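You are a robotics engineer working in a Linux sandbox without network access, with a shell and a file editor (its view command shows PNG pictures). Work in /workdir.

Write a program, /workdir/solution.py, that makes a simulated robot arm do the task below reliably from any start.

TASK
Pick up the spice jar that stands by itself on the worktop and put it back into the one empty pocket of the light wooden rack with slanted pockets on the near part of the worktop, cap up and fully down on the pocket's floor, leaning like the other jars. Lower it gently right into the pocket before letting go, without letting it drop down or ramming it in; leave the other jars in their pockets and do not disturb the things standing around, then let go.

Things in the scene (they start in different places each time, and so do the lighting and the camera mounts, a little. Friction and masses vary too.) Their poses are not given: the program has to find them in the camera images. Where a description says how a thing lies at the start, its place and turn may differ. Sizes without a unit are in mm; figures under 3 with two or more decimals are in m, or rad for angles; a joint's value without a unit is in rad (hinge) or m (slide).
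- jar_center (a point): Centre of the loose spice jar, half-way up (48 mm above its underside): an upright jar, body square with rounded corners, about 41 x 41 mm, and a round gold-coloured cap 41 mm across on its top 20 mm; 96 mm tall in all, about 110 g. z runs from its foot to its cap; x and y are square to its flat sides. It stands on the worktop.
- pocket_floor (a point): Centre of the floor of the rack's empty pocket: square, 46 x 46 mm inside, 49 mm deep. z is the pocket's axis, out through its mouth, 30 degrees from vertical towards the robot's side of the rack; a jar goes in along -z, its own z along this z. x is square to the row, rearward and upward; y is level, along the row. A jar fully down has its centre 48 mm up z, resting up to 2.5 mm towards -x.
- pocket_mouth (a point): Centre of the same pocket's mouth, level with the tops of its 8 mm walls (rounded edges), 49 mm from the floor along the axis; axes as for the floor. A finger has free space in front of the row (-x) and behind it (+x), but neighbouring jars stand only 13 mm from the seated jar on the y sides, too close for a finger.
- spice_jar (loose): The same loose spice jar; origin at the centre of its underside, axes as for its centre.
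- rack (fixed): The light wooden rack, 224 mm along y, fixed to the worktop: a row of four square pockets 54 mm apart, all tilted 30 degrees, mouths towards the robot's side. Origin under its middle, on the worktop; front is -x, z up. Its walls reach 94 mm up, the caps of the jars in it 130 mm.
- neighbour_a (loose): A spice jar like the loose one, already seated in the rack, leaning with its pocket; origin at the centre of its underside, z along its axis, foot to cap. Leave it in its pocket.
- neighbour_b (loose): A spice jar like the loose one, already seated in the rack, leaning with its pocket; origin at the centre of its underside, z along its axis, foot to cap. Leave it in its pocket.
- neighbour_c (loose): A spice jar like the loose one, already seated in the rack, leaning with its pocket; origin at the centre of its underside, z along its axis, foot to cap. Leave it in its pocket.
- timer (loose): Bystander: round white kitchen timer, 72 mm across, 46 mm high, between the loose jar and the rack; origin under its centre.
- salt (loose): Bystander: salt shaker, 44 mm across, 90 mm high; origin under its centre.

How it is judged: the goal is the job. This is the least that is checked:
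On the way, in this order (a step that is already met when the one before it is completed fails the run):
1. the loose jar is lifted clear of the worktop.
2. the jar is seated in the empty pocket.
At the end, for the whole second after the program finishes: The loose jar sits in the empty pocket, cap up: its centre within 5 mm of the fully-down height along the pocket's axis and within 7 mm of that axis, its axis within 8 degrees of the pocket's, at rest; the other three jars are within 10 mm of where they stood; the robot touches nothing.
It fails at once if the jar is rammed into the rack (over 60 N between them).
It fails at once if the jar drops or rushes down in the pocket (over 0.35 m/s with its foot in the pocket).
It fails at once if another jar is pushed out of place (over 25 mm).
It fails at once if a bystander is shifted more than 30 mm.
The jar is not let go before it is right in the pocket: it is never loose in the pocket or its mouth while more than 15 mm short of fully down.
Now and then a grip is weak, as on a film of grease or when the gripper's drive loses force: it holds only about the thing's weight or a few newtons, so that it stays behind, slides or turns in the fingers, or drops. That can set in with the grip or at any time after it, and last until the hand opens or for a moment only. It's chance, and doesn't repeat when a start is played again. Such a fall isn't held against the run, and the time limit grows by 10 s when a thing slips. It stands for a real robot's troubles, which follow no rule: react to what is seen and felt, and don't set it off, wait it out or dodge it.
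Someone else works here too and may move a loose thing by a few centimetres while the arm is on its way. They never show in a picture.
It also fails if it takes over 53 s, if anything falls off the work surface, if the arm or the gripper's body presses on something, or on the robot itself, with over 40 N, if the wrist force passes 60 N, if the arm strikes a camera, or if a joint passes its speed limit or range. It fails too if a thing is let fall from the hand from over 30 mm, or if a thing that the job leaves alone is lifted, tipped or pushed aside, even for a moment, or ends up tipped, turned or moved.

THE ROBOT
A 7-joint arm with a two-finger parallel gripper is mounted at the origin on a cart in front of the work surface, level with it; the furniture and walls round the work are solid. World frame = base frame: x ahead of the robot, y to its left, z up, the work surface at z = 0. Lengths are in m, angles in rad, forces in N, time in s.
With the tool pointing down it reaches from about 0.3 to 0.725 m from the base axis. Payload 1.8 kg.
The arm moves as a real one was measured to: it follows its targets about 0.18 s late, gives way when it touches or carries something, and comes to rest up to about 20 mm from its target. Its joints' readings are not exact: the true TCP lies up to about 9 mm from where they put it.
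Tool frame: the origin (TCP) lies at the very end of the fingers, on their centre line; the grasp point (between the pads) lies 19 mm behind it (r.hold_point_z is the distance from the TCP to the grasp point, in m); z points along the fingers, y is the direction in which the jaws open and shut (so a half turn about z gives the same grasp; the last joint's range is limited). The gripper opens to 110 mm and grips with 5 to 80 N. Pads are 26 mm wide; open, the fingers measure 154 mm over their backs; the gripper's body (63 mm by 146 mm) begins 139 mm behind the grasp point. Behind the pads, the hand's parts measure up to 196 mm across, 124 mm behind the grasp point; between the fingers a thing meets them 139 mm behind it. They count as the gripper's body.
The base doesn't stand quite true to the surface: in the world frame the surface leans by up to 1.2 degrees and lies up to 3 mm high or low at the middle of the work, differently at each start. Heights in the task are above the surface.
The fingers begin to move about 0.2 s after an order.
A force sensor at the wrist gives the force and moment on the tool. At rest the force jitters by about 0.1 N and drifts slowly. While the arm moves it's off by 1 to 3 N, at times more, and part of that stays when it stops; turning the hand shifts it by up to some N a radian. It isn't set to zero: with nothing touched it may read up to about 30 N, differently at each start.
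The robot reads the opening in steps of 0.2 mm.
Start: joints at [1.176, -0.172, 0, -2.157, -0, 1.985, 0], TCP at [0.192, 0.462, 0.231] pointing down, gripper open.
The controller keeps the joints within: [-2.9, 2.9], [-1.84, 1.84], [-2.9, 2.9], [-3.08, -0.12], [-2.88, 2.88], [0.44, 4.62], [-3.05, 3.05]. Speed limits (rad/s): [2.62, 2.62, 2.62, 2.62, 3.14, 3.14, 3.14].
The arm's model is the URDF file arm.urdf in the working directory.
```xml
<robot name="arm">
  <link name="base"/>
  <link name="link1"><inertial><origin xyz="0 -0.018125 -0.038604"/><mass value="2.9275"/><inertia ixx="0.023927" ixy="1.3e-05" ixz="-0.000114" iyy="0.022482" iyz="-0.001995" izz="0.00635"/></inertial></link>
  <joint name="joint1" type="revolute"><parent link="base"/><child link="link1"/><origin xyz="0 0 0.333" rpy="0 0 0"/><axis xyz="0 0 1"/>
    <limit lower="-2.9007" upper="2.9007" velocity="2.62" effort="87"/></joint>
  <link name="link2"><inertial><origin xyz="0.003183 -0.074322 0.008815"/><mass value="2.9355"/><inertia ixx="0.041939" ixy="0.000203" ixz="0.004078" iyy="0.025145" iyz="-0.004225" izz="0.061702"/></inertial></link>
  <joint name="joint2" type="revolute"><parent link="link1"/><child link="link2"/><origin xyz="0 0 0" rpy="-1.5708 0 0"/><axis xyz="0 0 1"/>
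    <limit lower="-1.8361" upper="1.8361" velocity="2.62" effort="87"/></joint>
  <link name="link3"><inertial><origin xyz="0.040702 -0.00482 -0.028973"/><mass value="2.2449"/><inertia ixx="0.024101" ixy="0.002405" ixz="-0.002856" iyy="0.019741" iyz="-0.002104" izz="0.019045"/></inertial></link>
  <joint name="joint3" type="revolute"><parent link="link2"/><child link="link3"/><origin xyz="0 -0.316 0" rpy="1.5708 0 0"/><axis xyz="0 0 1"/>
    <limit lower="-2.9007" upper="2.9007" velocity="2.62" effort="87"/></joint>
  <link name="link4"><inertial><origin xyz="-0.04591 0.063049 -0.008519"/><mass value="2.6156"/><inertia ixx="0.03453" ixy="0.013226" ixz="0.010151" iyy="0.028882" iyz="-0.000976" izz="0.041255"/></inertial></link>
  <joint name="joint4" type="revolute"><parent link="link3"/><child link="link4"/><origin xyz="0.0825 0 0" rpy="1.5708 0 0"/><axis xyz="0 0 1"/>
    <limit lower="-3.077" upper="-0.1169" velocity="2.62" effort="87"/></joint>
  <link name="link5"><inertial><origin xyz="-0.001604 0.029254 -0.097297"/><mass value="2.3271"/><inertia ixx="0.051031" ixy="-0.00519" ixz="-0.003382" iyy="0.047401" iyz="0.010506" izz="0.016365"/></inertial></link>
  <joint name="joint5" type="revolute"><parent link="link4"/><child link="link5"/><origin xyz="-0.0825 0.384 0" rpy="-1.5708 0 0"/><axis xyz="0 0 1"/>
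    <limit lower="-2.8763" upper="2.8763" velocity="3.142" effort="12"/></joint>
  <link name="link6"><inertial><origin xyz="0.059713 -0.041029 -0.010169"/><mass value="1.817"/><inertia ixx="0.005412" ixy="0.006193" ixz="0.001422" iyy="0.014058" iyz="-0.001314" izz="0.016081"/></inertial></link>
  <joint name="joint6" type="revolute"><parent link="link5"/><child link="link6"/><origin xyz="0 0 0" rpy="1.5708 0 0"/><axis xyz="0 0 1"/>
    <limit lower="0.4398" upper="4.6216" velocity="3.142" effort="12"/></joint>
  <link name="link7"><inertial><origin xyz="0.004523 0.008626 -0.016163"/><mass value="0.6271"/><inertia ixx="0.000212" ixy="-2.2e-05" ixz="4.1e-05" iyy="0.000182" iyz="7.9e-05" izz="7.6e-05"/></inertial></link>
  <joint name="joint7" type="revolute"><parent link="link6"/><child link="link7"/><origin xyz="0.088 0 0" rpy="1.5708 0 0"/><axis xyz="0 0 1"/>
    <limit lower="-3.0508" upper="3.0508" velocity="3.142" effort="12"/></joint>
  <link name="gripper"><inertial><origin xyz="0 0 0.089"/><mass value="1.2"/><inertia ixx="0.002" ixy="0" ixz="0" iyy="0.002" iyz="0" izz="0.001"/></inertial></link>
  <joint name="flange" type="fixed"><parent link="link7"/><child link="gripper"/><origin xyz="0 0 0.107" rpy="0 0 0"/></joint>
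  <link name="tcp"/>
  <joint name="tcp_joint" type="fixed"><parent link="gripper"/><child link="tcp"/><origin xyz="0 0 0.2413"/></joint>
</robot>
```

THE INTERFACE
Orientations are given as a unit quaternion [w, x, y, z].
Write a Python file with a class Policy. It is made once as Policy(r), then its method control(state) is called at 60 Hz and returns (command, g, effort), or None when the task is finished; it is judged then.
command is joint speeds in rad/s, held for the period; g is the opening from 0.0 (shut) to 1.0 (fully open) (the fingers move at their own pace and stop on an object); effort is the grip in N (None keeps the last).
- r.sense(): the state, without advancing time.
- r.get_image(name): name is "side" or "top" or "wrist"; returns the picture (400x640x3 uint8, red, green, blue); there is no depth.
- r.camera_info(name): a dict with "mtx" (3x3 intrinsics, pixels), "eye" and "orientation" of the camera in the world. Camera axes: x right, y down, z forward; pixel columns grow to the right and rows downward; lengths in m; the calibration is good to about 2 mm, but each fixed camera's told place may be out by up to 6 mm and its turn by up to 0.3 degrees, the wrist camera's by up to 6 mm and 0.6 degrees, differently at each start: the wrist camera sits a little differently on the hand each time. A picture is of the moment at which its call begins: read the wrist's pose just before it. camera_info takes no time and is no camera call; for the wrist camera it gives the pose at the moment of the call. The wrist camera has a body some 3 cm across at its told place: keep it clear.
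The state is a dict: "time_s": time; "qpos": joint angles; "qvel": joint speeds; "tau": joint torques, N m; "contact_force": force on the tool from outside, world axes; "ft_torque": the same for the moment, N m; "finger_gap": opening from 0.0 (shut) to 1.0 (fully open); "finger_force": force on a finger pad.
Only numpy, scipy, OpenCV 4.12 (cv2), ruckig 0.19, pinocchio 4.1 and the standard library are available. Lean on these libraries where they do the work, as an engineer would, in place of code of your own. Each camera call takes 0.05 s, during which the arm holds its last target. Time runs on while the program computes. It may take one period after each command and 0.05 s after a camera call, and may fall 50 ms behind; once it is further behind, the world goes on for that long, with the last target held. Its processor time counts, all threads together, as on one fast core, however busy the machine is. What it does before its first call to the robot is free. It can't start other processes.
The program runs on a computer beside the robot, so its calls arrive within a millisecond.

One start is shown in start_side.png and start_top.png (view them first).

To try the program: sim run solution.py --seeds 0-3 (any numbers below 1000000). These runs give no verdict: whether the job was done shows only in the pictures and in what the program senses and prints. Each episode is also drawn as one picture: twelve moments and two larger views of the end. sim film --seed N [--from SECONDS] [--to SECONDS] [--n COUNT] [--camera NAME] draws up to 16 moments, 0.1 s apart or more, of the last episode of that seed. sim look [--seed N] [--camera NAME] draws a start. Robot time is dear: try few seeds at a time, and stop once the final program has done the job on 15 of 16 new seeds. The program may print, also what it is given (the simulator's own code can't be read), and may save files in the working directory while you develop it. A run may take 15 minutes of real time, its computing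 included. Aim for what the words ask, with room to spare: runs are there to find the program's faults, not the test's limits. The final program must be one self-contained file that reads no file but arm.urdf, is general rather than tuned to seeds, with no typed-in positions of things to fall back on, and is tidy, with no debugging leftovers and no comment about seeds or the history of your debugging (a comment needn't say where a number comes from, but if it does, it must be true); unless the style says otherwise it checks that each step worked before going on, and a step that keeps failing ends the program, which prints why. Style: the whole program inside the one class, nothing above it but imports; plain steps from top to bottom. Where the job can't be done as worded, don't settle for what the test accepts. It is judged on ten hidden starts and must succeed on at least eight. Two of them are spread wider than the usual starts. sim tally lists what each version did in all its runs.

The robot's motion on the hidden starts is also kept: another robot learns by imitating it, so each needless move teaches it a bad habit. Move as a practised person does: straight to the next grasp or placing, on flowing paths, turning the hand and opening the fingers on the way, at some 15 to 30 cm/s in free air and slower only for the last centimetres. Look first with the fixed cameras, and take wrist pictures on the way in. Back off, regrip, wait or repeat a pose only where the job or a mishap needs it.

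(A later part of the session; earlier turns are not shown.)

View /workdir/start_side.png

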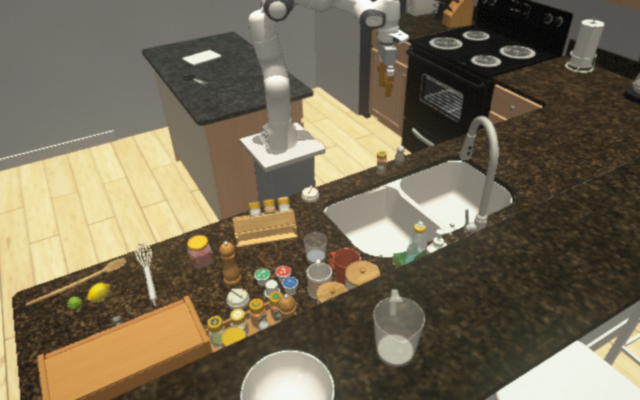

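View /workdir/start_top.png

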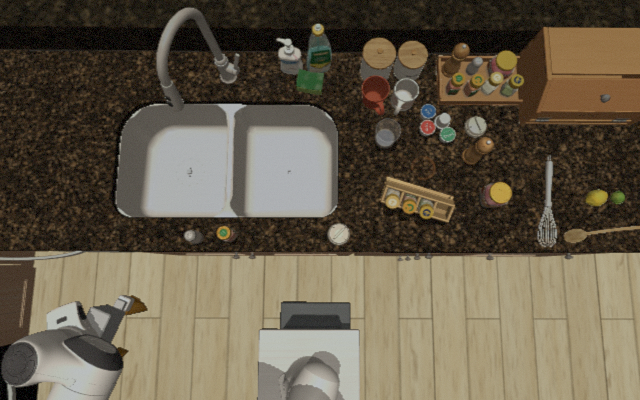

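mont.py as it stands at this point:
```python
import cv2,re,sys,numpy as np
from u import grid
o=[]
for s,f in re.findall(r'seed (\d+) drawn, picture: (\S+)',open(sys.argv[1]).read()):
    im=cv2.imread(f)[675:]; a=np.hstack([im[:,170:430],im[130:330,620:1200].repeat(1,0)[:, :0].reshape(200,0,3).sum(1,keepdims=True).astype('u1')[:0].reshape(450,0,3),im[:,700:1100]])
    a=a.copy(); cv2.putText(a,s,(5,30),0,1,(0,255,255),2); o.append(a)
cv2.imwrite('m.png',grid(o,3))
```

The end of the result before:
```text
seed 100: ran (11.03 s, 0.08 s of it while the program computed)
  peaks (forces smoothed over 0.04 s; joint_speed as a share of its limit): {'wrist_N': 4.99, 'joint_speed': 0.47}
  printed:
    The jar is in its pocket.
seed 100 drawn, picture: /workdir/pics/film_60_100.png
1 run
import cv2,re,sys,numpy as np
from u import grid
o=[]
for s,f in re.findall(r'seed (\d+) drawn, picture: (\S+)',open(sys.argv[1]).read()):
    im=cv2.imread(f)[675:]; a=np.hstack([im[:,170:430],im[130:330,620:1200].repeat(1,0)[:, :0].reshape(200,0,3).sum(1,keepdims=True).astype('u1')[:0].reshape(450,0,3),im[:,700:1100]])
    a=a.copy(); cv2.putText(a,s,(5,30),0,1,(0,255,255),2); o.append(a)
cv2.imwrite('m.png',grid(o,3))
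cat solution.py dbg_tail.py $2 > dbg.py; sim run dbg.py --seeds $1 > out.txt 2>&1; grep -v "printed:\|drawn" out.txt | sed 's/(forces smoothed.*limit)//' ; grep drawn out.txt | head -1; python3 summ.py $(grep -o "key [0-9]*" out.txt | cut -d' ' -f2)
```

```bash
cd /workdir && sed -n 328,620p solution.py
```

View /workdir/pics/film_60_100.png

```text
                return jar
        raise self.Mishap("the jar is neither in its pocket nor standing on the worktop")

    def watch(self):
        """Look at the jar in the hand and, near it, at the rack."""
        view = self.picture("wrist")
        self.sight_held_jar(view)
        if self.near_pocket():
            self.sight_rack(view)
        if abs(self.held[3:]).max() > 0.35:
            raise self.Mishap("the jar has turned in the fingers")

    def check_grip(self):
        if self.state["finger_gap"] * self.FULL_GAP < self.EMPTY_GAP:
            self.held = None
            raise self.Mishap("the jar has slipped from the fingers")

    def check_free(self):
        if np.linalg.norm(self.force()) > 14:
            self.stay()
            raise self.Mishap("the hand has met something")

    def zero_force(self):
        self.force_zero = np.mean(self.forces, axis=0)

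    def force(self):
        return np.mean(list(self.forces)[-3:], axis=0) - self.force_zero

    # ------------------------------------------------------------------ where things are

    def pocket(self):
        """Centre and axes of the empty pocket's mouth."""
        axes = self.rotation(self.rack[3:]) @ self.lean
        return self.rack[:3] + axes[:, 1] * (self.empty - 1.5) * self.POCKET_PITCH, axes

    def on_rack(self, points):
        local = (points - self.rack[:3]) @ self.rotation(self.rack[3:])
        return (abs(local[..., 0] - 0.01) < 0.06) & (abs(local[..., 1]) < 0.115)

    def jar_in_hand(self, held):
        """Foot and axes of the jar in the tool frame."""
        axes = self.DOWN @ self.rotation((0, 0, held[3])) @ self.rotation((held[4], 0, 0))
        return held[:3] - self.JAR_HEIGHT * axes[:, 2], axes

    def foot_in_pocket(self):
        hand, hand_axes = self.kinematics(self.state["qpos"])
        mouth, axes = self.pocket()
        return (hand + hand_axes @ self.jar_in_hand(self.held)[0] - mouth) @ axes

    def near_pocket(self):
        return np.linalg.norm(self.foot_in_pocket()[:2]) < 0.10

    def pose_for_jar(self, cap, axes):
        """The hand's pose that puts the held jar's cap here, with these axes."""
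        turn = axes @ self.jar_in_hand(self.held)[1].T
        return self.hand_pose(cap - turn @ self.held[:3], turn)

    def pose_in_pocket(self, height, aim=(0, 0)):
        """The hand's pose with the jar along the pocket's axis, its foot so far above the mouth."""
        mouth, axes = self.pocket()
        return self.pose_for_jar(mouth + axes @ np.r_[aim, height + self.JAR_HEIGHT], axes)

    # ------------------------------------------------------------------ finding things

    def calibrate_wrist_camera(self):
        """Find how the camera sits on the hand from the outline of the fingers."""
        view = self.picture("wrist")
        eye = (view.eye - view.hand) @ view.hand_axes
        fingers = self.fingers(view.gap)

        def parts(x):
            moved = (fingers - eye) @ pin.exp3(x[3:]).T + eye + x[:3]
            return [(finger, self.FINGER) for finger in moved @ view.hand_axes.T + view.hand]

        roots = self.box((-0.02, 0.02), (-0.1, 0.1), (-0.12, -0.075)) @ view.hand_axes.T + view.hand
        fit = self.fit(view, parts, np.zeros(6), np.diag([0.003] * 3 + [0.004] * 3) ** 2, (20, 10, 5, 3), [roots])
        if fit.agreement < 0.4:
            raise self.Mishap("the wrist camera does not show the fingers where they should be")
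        back = pin.exp3(fit.x[3:]).T
        self.mount = (back, -back @ fit.x[:3])

    def find_rack(self, top):
        """Find the rack, a light wooden oblong, and its empty pocket in the top picture."""
        plane = self.plane((0.25, 0.85), (-0.75, 0.75), self.MOUTH_HEIGHT)
        red, green, blue = cv2.split(self.sample(top, plane))
        wood = (self.stands_out(red, 0.3) & self.stands_out(red + green - 2 * blue, 0.3)).astype(np.float32)
        in_reach = np.linalg.norm(plane[..., :2], axis=-1) < 0.78
        around = self.plane((-0.15, 0.151), (-0.15, 0.151), 0)
        candidates = []
        for yaw in np.radians(np.arange(-60, 61, 6)):
            across, along, _ = cv2.split(around @ self.rotation((yaw, 0, 0)))
            outside = np.maximum(abs(across - 0.02) - 0.046, abs(along) - 0.112)
            oblong, rim = outside < 0, abs(outside - 0.016) < 0.012
            score = in_reach * cv2.filter2D(wood, -1, oblong / oblong.sum() - rim / rim.sum())
            best = np.unravel_index(score.argmax(), score.shape)
            candidates.append((score[best], np.r_[plane[best], yaw, 0, 0]))
        score, rough = max(candidates, key=lambda candidate: candidate[0])
        if score < 0.45:
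            raise self.Mishap("the rack is not to be seen")
        self.empty = None
        spread = np.diag([0.02, 0.02, 1e-4, 0.1, 1e-4, 1e-4]) ** 2
        self.rack = self.fit(top, self.rack_parts, rough, spread, (4, 3, 2)).x

        def tints(points):
            pockets = [self.placed(self.rack, self.in_pocket(points, k)) for k in range(4)]
            colours = self.sample(top, np.array(pockets))
            return colours @ self.GOLD, colours[..., 0]

        rear_wall = np.median(np.divide(*tints(self.disc(0.012, 0)[:, ::-1] + (0.033, 0, -0.02))))
        tint, red = tints(np.vstack([self.disc(radius, z) for radius in (0.008, 0.016) for z in (0.01, 0.03, 0.047)]))
        self.empty = int(np.mean(abs(tint - rear_wall * red), axis=1).argmin())
        self.rack = self.fit(top, self.rack_parts, self.rack, spread, (2, 2)).x
        self.rack_spread, self.rack_seen = self.RACK_SPREAD, False

    def sight_rack(self, view):
        """Improve the rack's pose with a wrist picture, searching widely if it fits badly.

        The newest picture counts most, and one taken at speed, which may be blurred, little.
        """
        in_front = self.hand_shapes(view)
        drift = np.diag([0.0015] * 3 + [0.002] * 3) ** 2
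        fit = self.fit(view, self.rack_parts, self.rack, self.rack_spread + drift, (6, 3), in_front)
        if fit.agreement < 0.9:
            start = self.rack + np.r_[self.best_shift(view, self.rack_parts(self.rack), in_front), 0, 0, 0]
            wide = self.fit(view, self.rack_parts, start, self.RACK_SPREAD, (8, 5, 3), in_front)
            if wide.count > 1.05 * fit.count:
                fit = wide
        self.rack_seen = fit.agreement > 0.6 and fit.count > 35
        if self.rack_seen:
            blur = min(np.linalg.norm(self.reference()[1][:3]) / self.FAST, 1.0)
            self.rack, self.rack_spread = fit.x, fit.spread + blur ** 4 * self.RACK_SPREAD

    def find_jar(self, view):
        """Pose of a standing jar, known by the green sticker on its gold cap, or None."""
        height = self.worktop + self.JAR_HEIGHT
        found = []
        for pixel, radius in self.green_spots(view):
            cap = self.unproject(view, pixel, height)
            size = radius * ((cap - view.eye) @ view.axes[:, 2]) / view.mtx[0, 0] / self.STICKER_RADIUS
            if 0.65 < size < 1.4 and np.hypot(*cap[:2]) < 0.76 and not self.on_rack(cap):
                found.append((self.sticker_likeness(view, cap, np.eye(3), size), cap))
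        score, cap = max(found, key=lambda f: f[0], default=(0, None))
        return np.r_[cap, 0, 0, 0] if score > 0.45 else None

    def sight_jar(self, view, expected):
        """The standing jar's exact pose, or None.

        Its yaw is the nearest to that expected which leaves room for the fingers.
        """
        jar = self.find_jar(view)
        if jar is None:
            return None
        fit = self.fit(view, lambda x: self.jar_parts(x, np.eye(3))[:2], jar[:3],
                       np.diag([0.01, 0.01, 0.006]) ** 2, (5, 3), self.hand_shapes(view))
        if fit.count < 25:
            return None
        yaw = expected[3] + self.twist(view, fit.x, self.rotation(expected[3:]))
        other = yaw - np.copysign(np.pi / 2, yaw)
        if self.finger_room(fit.x, yaw) < min(0.015, self.finger_room(fit.x, other) - 0.008):
            yaw = other
        return np.r_[fit.x, yaw, 0, 0]

    def find_bystanders(self, top, jar):
        """Points on the small grey or white things that stand around the jar."""
        plane = self.plane(jar[0] + np.array([-0.2, 0.2]), jar[1] + np.array([-0.2, 0.2]), 0.07)
        red, _, blue = cv2.split(self.sample(top, plane))
        grey = self.stands_out(blue, 0.09) & (blue > 0.8 * red)
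        grey &= np.linalg.norm(plane[..., :2] - jar[:2], axis=-1) > 0.035
        _, labels, sizes, _ = cv2.connectedComponentsWithStats(grey.astype(np.uint8))
        area = sizes[labels, cv2.CC_STAT_AREA] * self.GRID ** 2
        self.bystanders = plane[grey & (area > 0.0006) & (area < 0.006)]

    def finger_room(self, cap, yaw):
        """The distance from the open fingers to the nearest bystander."""
        out, aside, _ = abs((self.bystanders - cap) @ self.rotation((yaw, 0, 0))).T
        return np.hypot(np.maximum(out - self.PICK_GAP / 2 - 0.015, 0), np.maximum(aside - 0.013, 0)).min(initial=1.0)

    def sight_held_jar(self, view, anew=False):
        """Update `held`. Its swing and twist are measured anew when the jar has shifted."""
        def measure(start, swing_spread, reaches):
            def parts(x):
                axes = view.hand_axes @ self.jar_in_hand(np.r_[x, start[4]])[1]
                return self.jar_parts(view.hand + view.hand_axes @ x[:3], axes)

            spread = np.diag([0.005, 0.002, 0.006, swing_spread]) ** 2
            fit = self.fit(view, parts, start[:4], spread, reaches, fingers)
            return np.r_[fit.x, start[4]], fit

        fingers = self.fingers(view.gap + 0.006) @ view.hand_axes.T + view.hand
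        held, fit = measure(self.held, 0.03 if anew else 0.001, (10, 5, 3) if anew else (6, 3))
        if fit.agreement < 0.45 or not anew and np.linalg.norm(held[:3] - self.held[:3]) > 0.003:
            starts = [self.held]
            for pixel, radius in self.green_spots(view):
                ray = view.axes @ np.linalg.solve(view.mtx, np.r_[pixel, 1])
                cap = (view.eye + ray * view.mtx[0, 0] * self.STICKER_RADIUS / radius - view.hand) @ view.hand_axes
                if abs(cap[0]) < 0.04 and abs(cap[1]) < 0.008 and -0.07 < cap[2] < 0.01:
                    starts += [np.r_[cap, self.held[3] + swing, self.held[4]] for swing in (-0.2, 0, 0.2)]
            held, fit = max((measure(start, 0.1, (10, 5, 3)) for start in starts[:4]), key=lambda m: m[1].count)
            if fit.agreement < 0.35 or held[2] > 0.0:
                self.check_grip()
                raise self.Mishap("the jar is no longer well between the fingers")
            if not anew:
                self.effort = self.TIGHT_GRIP
                axes = view.hand_axes @ self.jar_in_hand(np.r_[held[:4], 0])[1]
                held[4] = self.twist(view, view.hand + view.hand_axes @ held[:3], axes)
        self.held = held

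    def jar_is_seated(self, view):
        """Whether the jar's cap is over the empty pocket at the height of the other caps."""
        mouth, axes = self.pocket()
        seated = np.array([-0.0025, 0, self.JAR_HEIGHT - self.POCKET_DEPTH])
        fit = self.fit(view, lambda x: self.jar_parts(mouth + axes @ x, axes)[:2], seated,
                       np.diag([0.004, 0.004, 0.006]) ** 2, (8, 4, 3), self.hand_shapes(view))
        return (self.sticker_likeness(view, mouth + axes @ fit.x, axes) > 0.45
                and np.linalg.norm(fit.x - seated) < 0.008)

    def green_spots(self, view):
        """Centres and radii, in pixels, of the green patches in a picture."""
        red, green, blue = cv2.split(view.rgb)
        mask = ((green > 1.05 * red + 3) & (green > blue + 5)).astype(np.uint8)
        circles = map(cv2.minEnclosingCircle, cv2.findContours(mask, cv2.RETR_LIST, cv2.CHAIN_APPROX_SIMPLE)[0])
        return [(centre, radius + 0.5) for centre, radius in circles if radius >= 2]

    def sticker_likeness(self, view, cap, axes, size=1.0):
        """From 0 to 1, how much this place looks like a green disc in a gold ring."""
        rings = np.array([self.disc(0.0165 * size, 0), self.disc(0.008 * size, 0)])
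        outer, inner = self.sample(view, cap + rings @ axes.T)
        red, green, blue = outer.T
        gold = (red > green) & (green - blue > 0.15 * red) & (red > 1.15 * np.median(inner[:, 0]))
        return np.mean(gold) * np.mean(inner @ self.GREEN > 0)

    def twist(self, view, cap, axes):
        """The turn, within 45 degrees, from `axes` to the jar's sides.

        The sticker's two lines of print, 7 mm apart, run parallel to a side.
        """
        u, v = np.meshgrid(*[np.linspace(-0.0095, 0.0095, 21)] * 2)
        patch = self.sample(view, cap + np.stack([u, v], -1) @ axes[:, :2].T)
        window = np.clip((0.0095 - np.hypot(u, v)) / 0.002, 0, 1)
        pale = patch[..., 2] / (patch[..., 1] + 1)
        pale = (pale - np.average(pale, weights=window)) * window
        angles = np.radians(np.arange(0, 180, 1.5))
        across = np.outer(np.cos(angles), u) + np.outer(np.sin(angles), v)
        best = angles[abs(np.sum(np.exp(2j * np.pi * across / 0.007) * pale.ravel(), axis=1)).argmax()]
        return (best + np.pi / 4) % (np.pi / 2) - np.pi / 4

    # ------------------------------------------------------------------ working with pictures

    def picture(self, name):
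        state, info = self.r.sense(), self.r.camera_info(name)
        view = SimpleNamespace(rgb=self.r.get_image(name).astype(np.float32), mtx=info["mtx"], eye=info["eye"],
                               axes=Rotation.from_quat(np.roll(info["orientation"], -1)).as_matrix(),
                               gap=state["finger_gap"] * self.FULL_GAP)
        view.hand, view.hand_axes = self.kinematics(state["qpos"])
        if name == "wrist":
            view.axes = view.hand_axes @ self.mount[0] @ view.hand_axes.T @ view.axes
            view.eye = view.eye + view.hand_axes @ self.mount[1]
        self.state = self.r.sense()
        self.now = self.state["time_s"]
        return view

    def project(self, view, points):
        pixels = (points - view.eye) @ (view.axes @ view.mtx.T)
        return pixels[..., :2] / np.maximum(pixels[..., 2:], 1e-3)

    def unproject(self, view, pixel, height):
        ray = view.axes @ np.linalg.solve(view.mtx, np.r_[pixel, 1])
        return view.eye + ray * (height - view.eye[2]) / ray[2]

    def sample(self, view, points):
        """Colours at a two-dimensional array of world points."""
        return cv2.remap(view.rgb, self.project(view, points).astype(np.float32), None, cv2.INTER_LINEAR)

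    def silhouette(self, view, bodies):
        """A mask of these convex bodies, a little enlarged."""
        mask = np.zeros(view.rgb.shape[:2], np.uint8)
        for body in bodies:
            hull = cv2.convexHull(self.project(view, body).round().astype(np.int32))
            cv2.fillConvexPoly(mask, hull, 1)
            cv2.polylines(mask, [hull], True, 1, 7)
        return mask

    def plane(self, xs, ys, z):
        """A level grid of points."""
        grid = np.meshgrid(np.arange(*xs, self.GRID), np.arange(*ys, self.GRID), [z], indexing="ij")
        return np.stack(grid, axis=-1)[:, :, 0]

    def stands_out(self, values, share):
        """Where a map rises above the dark worktop's level by this share of its range."""
        values = cv2.blur(values, (3, 3))
        low, high = np.percentile(values, (25, 97))
        return values > low + share * (high - low)
```

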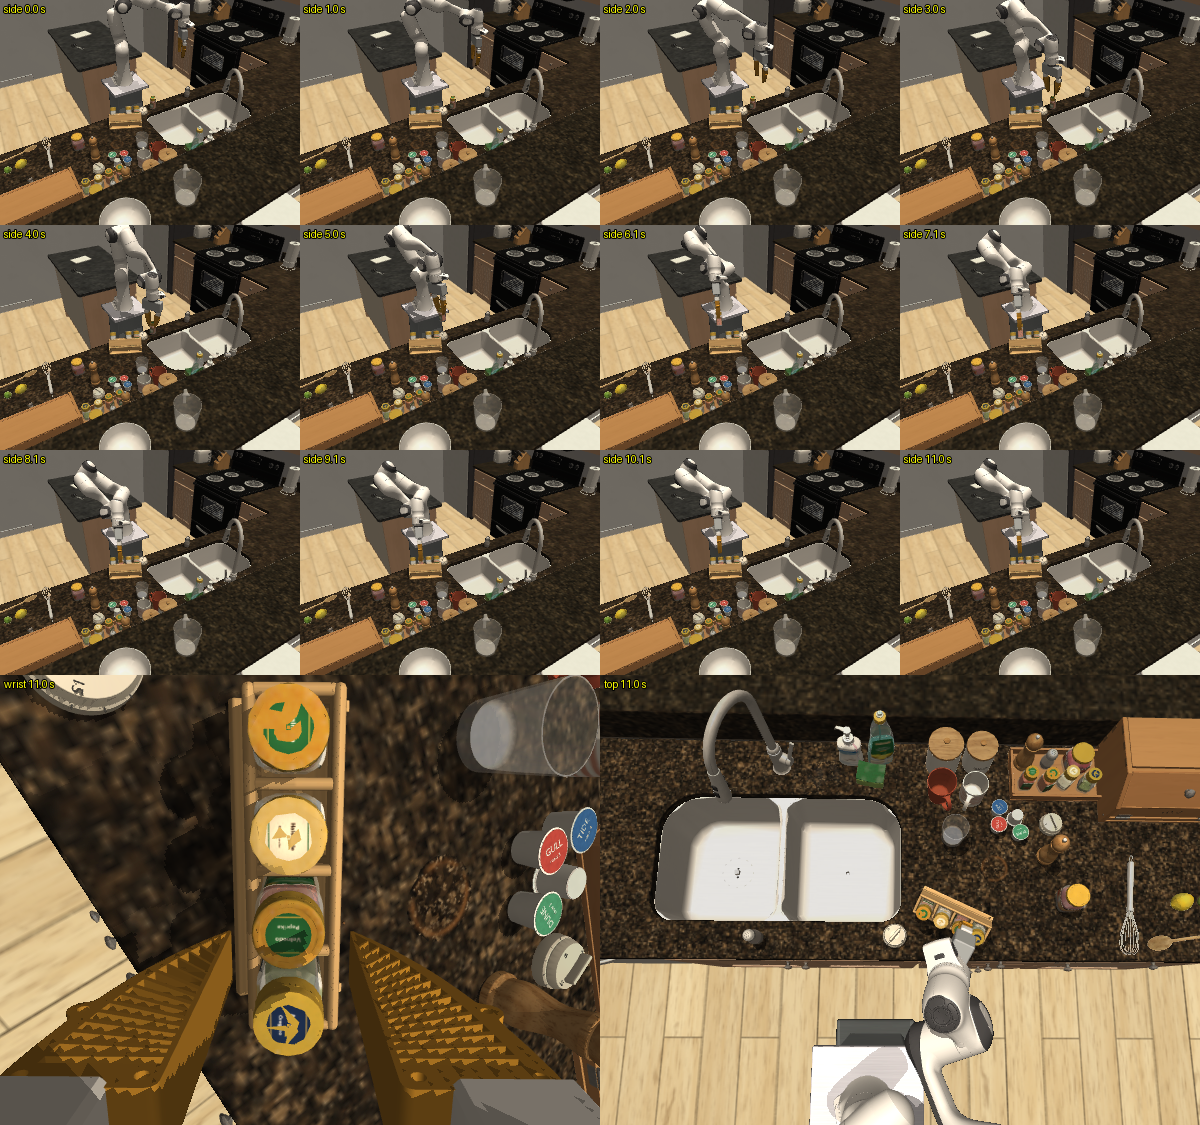

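```bash
cd /workdir && md5sum solution.py; sim run solution.py --seeds 200-207 > f2.txt 2>&1; grep -v "printed:\|drawn" f2.txt | sed 's/(forces smoothed.*limit)//'; python3 mont.py f2.txt
```

View /workdir/m.png

```text
98f2edfe8526a08a278d848ead9dc813  solution.py
seed 200: ran (11.17 s, 0.07 s of it while the program computed)
  peaks : {'wrist_N': 4.98, 'joint_speed': 0.3}
    The jar is in its pocket.
seed 201: ran (10.65 s, 0.05 s of it while the program computed)
  peaks : {'wrist_N': 4.65, 'joint_speed': 0.34}
    The jar is in its pocket.
seed 202: ran (10.71 s, 0.07 s of it while the program computed)
  peaks : {'wrist_N': 2.7, 'joint_speed': 0.33}
    The jar is in its pocket.
seed 203: ran (10.97 s, 0.13 s of it while the program computed)
  peaks : {'wrist_N': 3.28, 'joint_speed': 0.56}; upsets: ['spice_jar was moved 23 mm at 2.0 s']
    The jar is in its pocket.
seed 204: ran (10.68 s, 0.07 s of it while the program computed)
  peaks : {'wrist_N': 4.1, 'joint_speed': 0.33}
    The jar is in its pocket.
seed 205: ran (11.17 s, 0.06 s of it while the program computed)
  peaks : {'wrist_N': 2.74, 'joint_speed': 0.36}; upsets: ['spice_jar was moved 21 mm at 1.8 s']
    The jar is in its pocket.
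seed 206: ran (11.49 s, 0.06 s of it while the program computed)
  peaks : {'wrist_N': 5.18, 'joint_speed': 0.34}; upsets: ['spice_jar was moved 22 mm at 1.9 s']
    The jar is in its pocket.
seed 207: ran (12.72 s, 0.06 s of it while the program computed)
  peaks : {'wrist_N': 4.4, 'joint_speed': 0.34}; upsets: ['spice_jar was moved 16 mm at 1.6 s']
    At 4.0 s: the grip is too weak to set off with.
    The jar is in its pocket.
8 run
```

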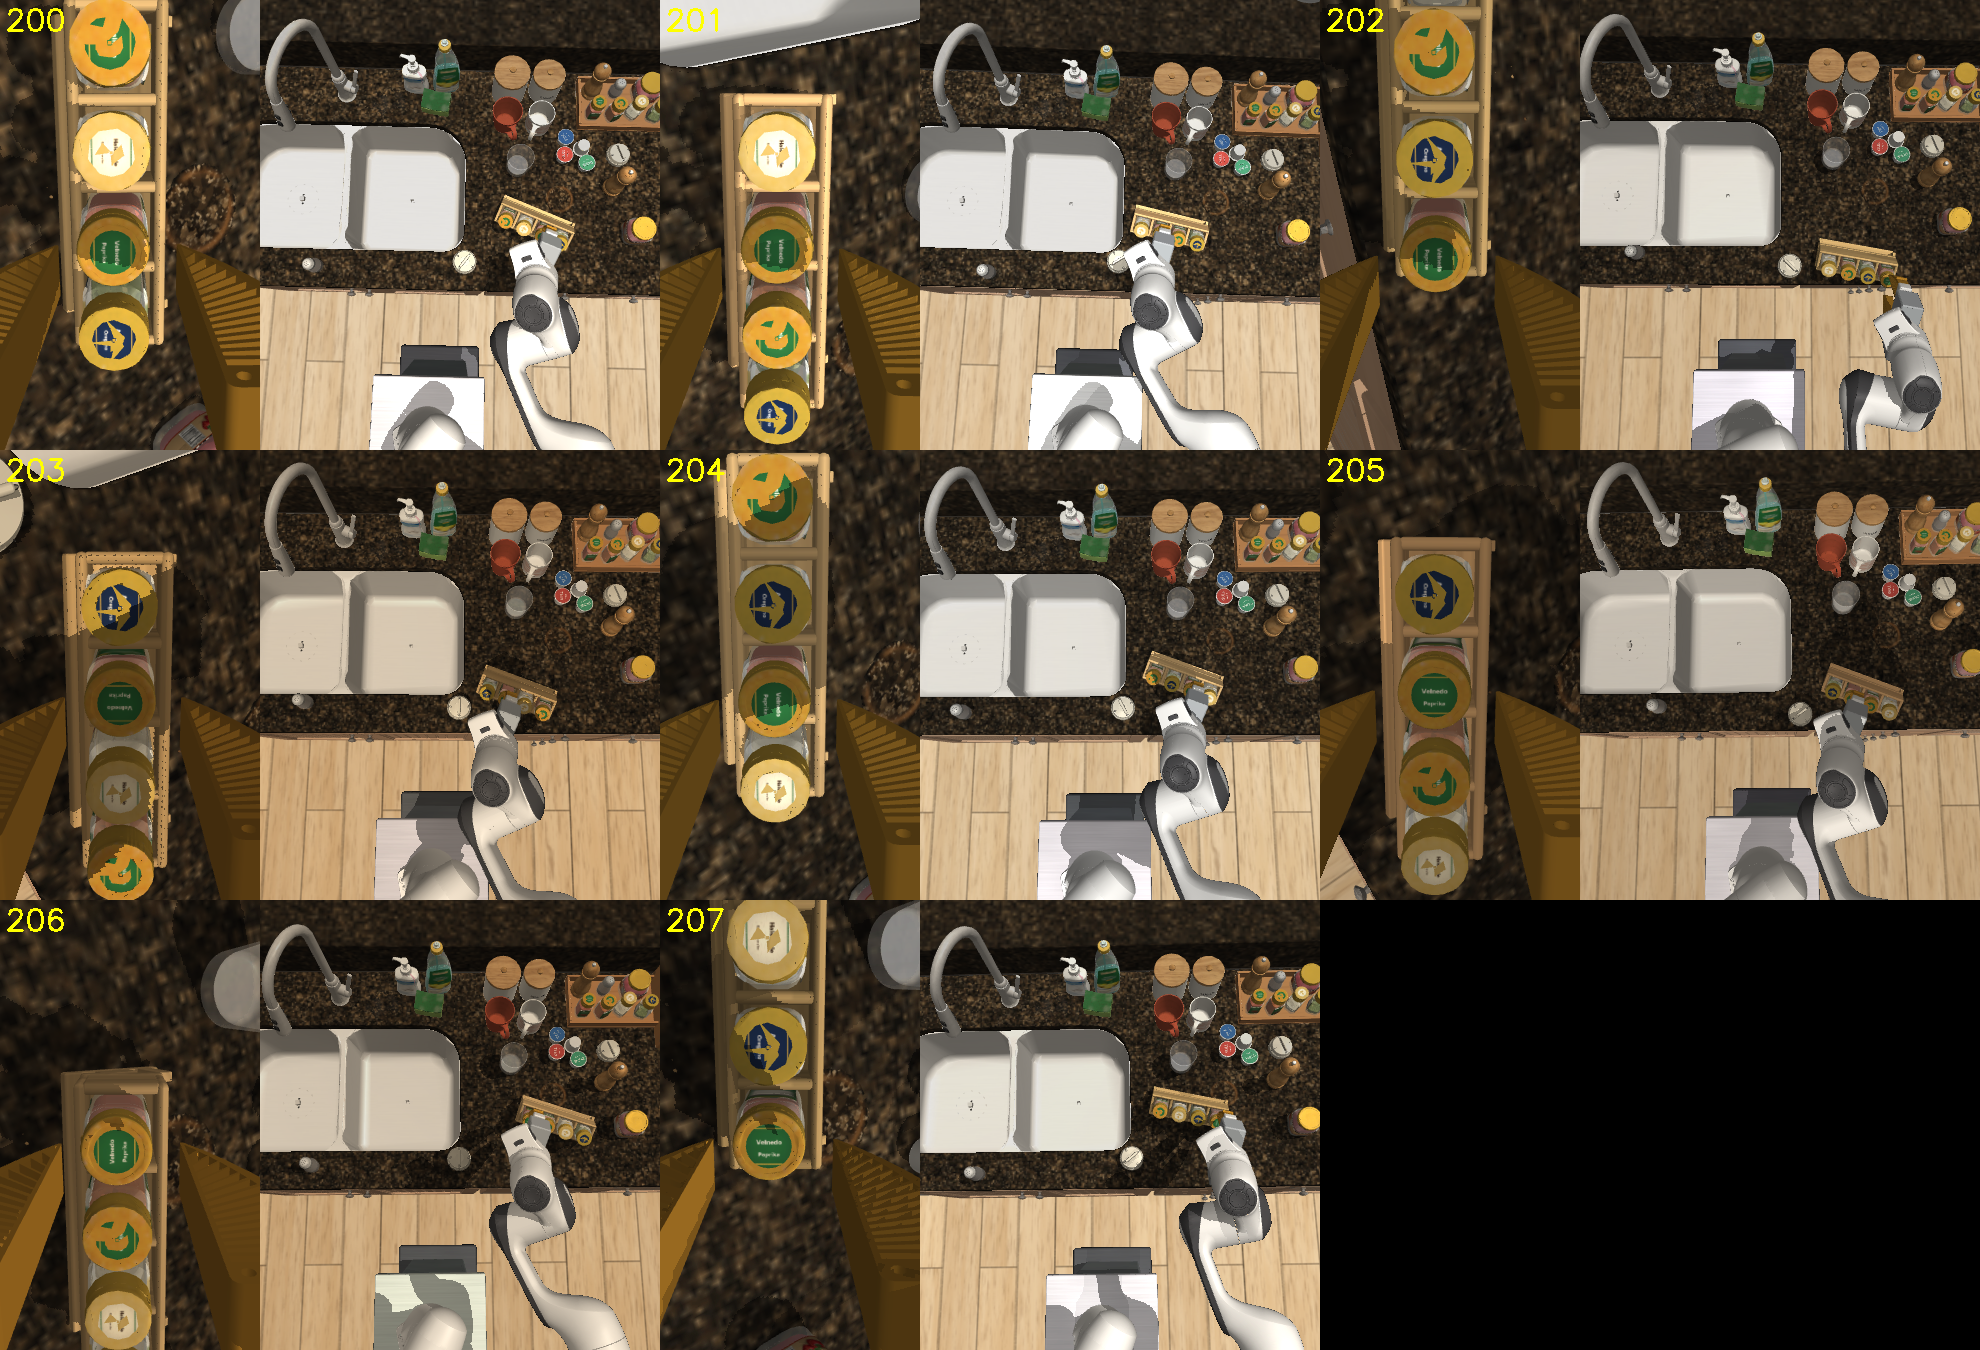

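```bash
cd /workdir && grep -h -i "upsets" *.txt | sed 's/.*upsets/upsets/' | sort | uniq | head -30; grep -A4 "seed 102" f1.txt | head; sim run solution.py --seeds 208-215 > f3.txt 2>&1; grep -v "printed:\|drawn" f3.txt | sed 's/(forces smoothed.*limit)//'; python3 mont.py f3.txt
```

View /workdir/m.png

```text
upsets: ['spice_jar was moved 16 mm at 1.6 s']
upsets: ['spice_jar was moved 18 mm at 1.7 s']
upsets: ['spice_jar was moved 21 mm at 1.8 s']
upsets: ['spice_jar was moved 22 mm at 1.9 s']
upsets: ['spice_jar was moved 23 mm at 2.0 s']
upsets: ['spice_jar was moved 26 mm at 1.6 s']
upsets: ['spice_jar was moved 29 mm at 1.9 s']
seed 102: ran (12.52 s, 0.07 s of it while the program computed)
  peaks (forces smoothed over 0.04 s; joint_speed as a share of its limit): {'wrist_N': 4.86, 'joint_speed': 0.42}; upsets: ['spice_jar was moved 26 mm at 1.6 s']
  printed:
    At 3.8 s: the grip is too weak to set off with.
    The jar is in its pocket.
--
seed 102 drawn, picture: /workdir/pics/film_58_102.png
seed 103 drawn, picture: /workdir/pics/film_58_103.png
seed 104 drawn, picture: /workdir/pics/film_58_104.png
seed 105 drawn, picture: /workdir/pics/film_58_105.png
seed 208: ran (10.97 s, 0.06 s of it while the program computed)
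  peaks : {'wrist_N': 3.36, 'joint_speed': 0.33}
    The jar is in its pocket.
seed 209: ran (11.22 s, 0.06 s of it while the program computed)
  peaks : {'wrist_N': 3.43, 'joint_speed': 0.37}
    The jar is in its pocket.
seed 210: ran (10.77 s, 0.06 s of it while the program computed)
  peaks : {'wrist_N': 4.06, 'joint_speed': 0.28}; upsets: ['spice_jar was moved 23 mm at 1.3 s']
    The jar is in its pocket.
seed 211: ran (12.07 s, 0.06 s of it while the program computed)
  peaks : {'wrist_N': 2.87, 'joint_speed': 0.35}; upsets: ['spice_jar was moved 22 mm at 1.7 s']
    The jar is in its pocket.
seed 212: ran (10.71 s, 0.06 s of it while the program computed)
  peaks : {'wrist_N': 7.04, 'joint_speed': 0.33}
    The jar is in its pocket.
seed 213: ran (11.47 s, 0.07 s of it while the program computed)
  peaks : {'wrist_N': 5.03, 'joint_speed': 0.31}
    The jar is in its pocket.
seed 214: ran (11.77 s)
  peaks : {'wrist_N': 3.89, 'joint_speed': 0.32}; upsets: ['spice_jar was moved 24 mm at 1.6 s']
    The jar is in its pocket.
seed 215: ran (11.07 s, 0.06 s of it while the program computed)
  peaks : {'wrist_N': 3.21, 'joint_speed': 0.27}; upsets: ['spice_jar was moved 25 mm at 1.7 s']
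    The jar is in its pocket.
8 run
```

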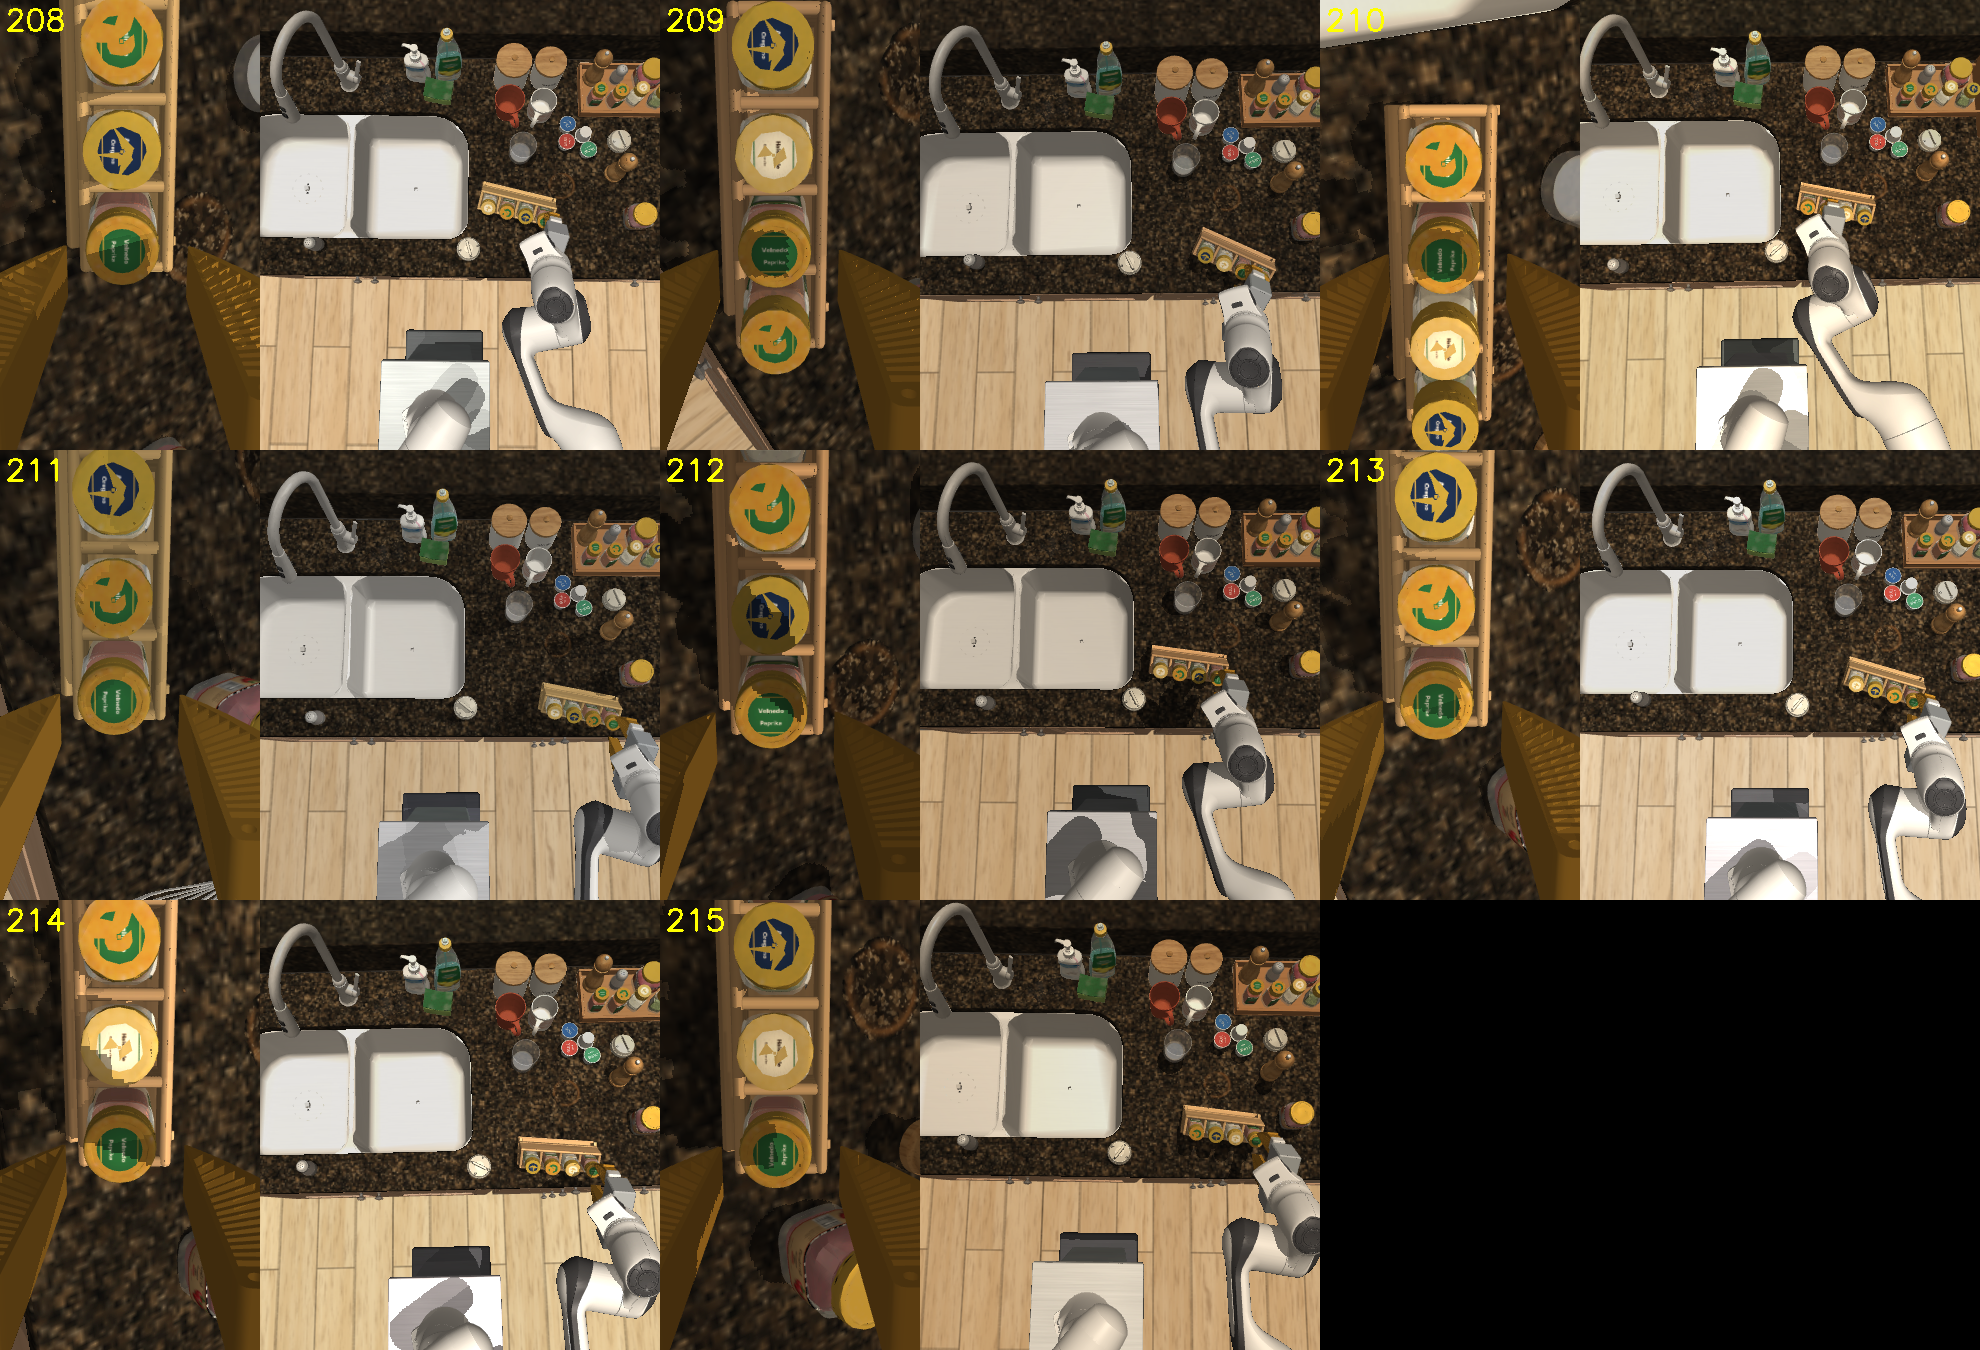

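```bash
cd /workdir && sim film --seed 207 --from 3.4 --to 6.4 --n 12 --camera wrist; md5sum solution.py; awk 'length>120' solution.py; grep -n -i "dbg\|lastfit\|self.score\|seed\|pickle\|open(" solution.py; python3 -m pyflakes solution.py 2>&1 | head; sim tally | tail -12; sim tally | grep -i "solution" | head -20
```

```text
picture: /workdir/pics/part_0_207.png
98f2edfe8526a08a278d848ead9dc813  solution.py
version 2, probe1.py: 2 runs, on seeds 0-1; peak wrist force 3 N, highest fall 0 mm, largest shift of a thing to be left alone 0 mm
version 3, dbg.py: 2 runs, on seeds 0-1; peak wrist force 33 N, highest fall 1 mm, largest shift of a thing to be left alone 0 mm
version 4, dbg.py: 8 runs, on seeds 2-9; peak wrist force 31 N, highest fall 23 mm, largest shift of a thing to be left alone 5 mm
version 5, dbg.py: 8 runs, on seeds 4,10-16; peak wrist force 7 N, highest fall 0 mm, largest shift of a thing to be left alone 0 mm
version 6, dbg.py: 4 runs, on seeds 3,10-11,15; peak wrist force 5 N, highest fall 697 mm, largest shift of a thing to be left alone 0 mm
version 7, dbg.py: 4 runs, on seeds 10-11,14-15; peak wrist force 3 N, highest fall 969 mm, largest shift of a thing to be left alone 0 mm
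version 8, dbg.py: 4 runs, on seeds 10-11,14-15; peak wrist force 19 N, highest fall 901 mm, largest shift of a thing to be left alone 0 mm
version 9, dbg.py: 4 runs, on seeds 10-11,14-15; peak wrist force 21 N, highest fall 0 mm, largest shift of a thing to be left alone 0 mm
version 10, dbg.py: 2 runs, on seeds 11,17; peak wrist force 10 N, highest fall 0 mm, largest shift of a thing to be left alone 0 mm
version 11, solution.py: 8 runs, on seeds 100-107; peak wrist force 28 N, highest fall 1 mm, largest shift of a thing to be left alone 0 mm
version 12, dbg.py: 1 runs, on seeds 100; peak wrist force 28 N, highest fall 0 mm, largest shift of a thing to be left alone 0 mm
version 13, solution.py as it stands: 17 runs, on seeds 100,200-215; peak wrist force 7 N, highest fall 0 mm, largest shift of a thing to be left alone 0 mm
version 11, solution.py: 8 runs, on seeds 100-107; peak wrist force 28 N, highest fall 1 mm, largest shift of a thing to be left alone 0 mm
version 13, solution.py as it stands: 17 runs, on seeds 100,200-215; peak wrist force 7 N, highest fall 0 mm, largest shift of a thing to be left alone 0 mm
```

View /workdir/pics/part_0_207.png

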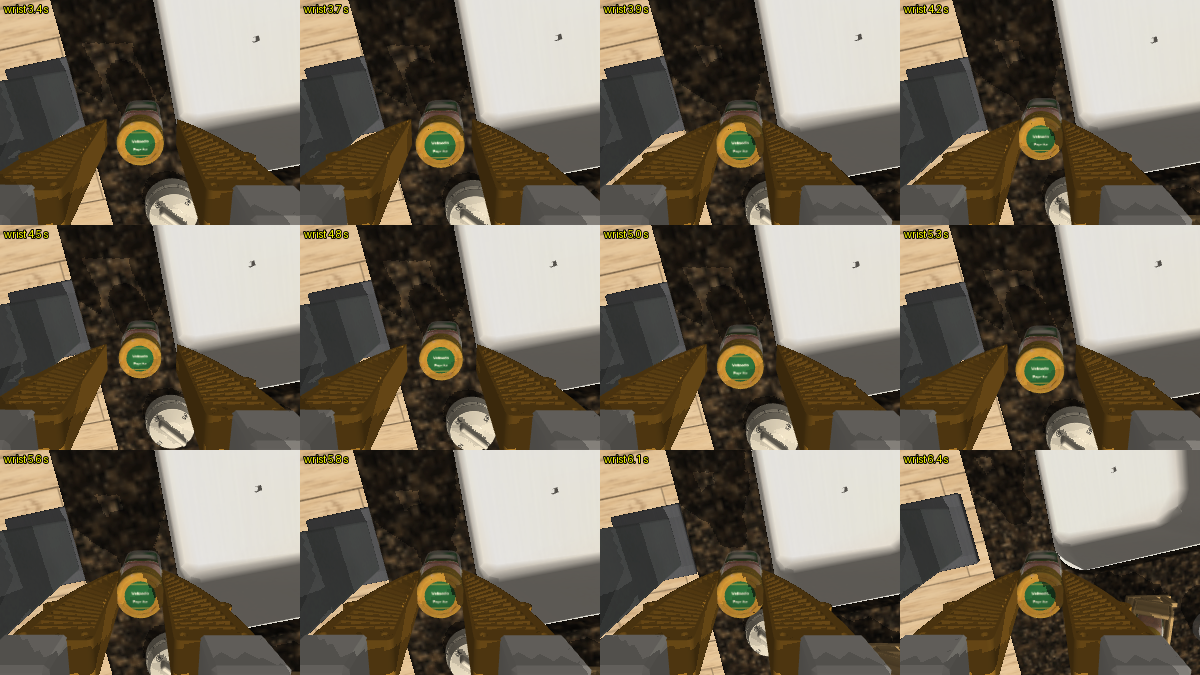

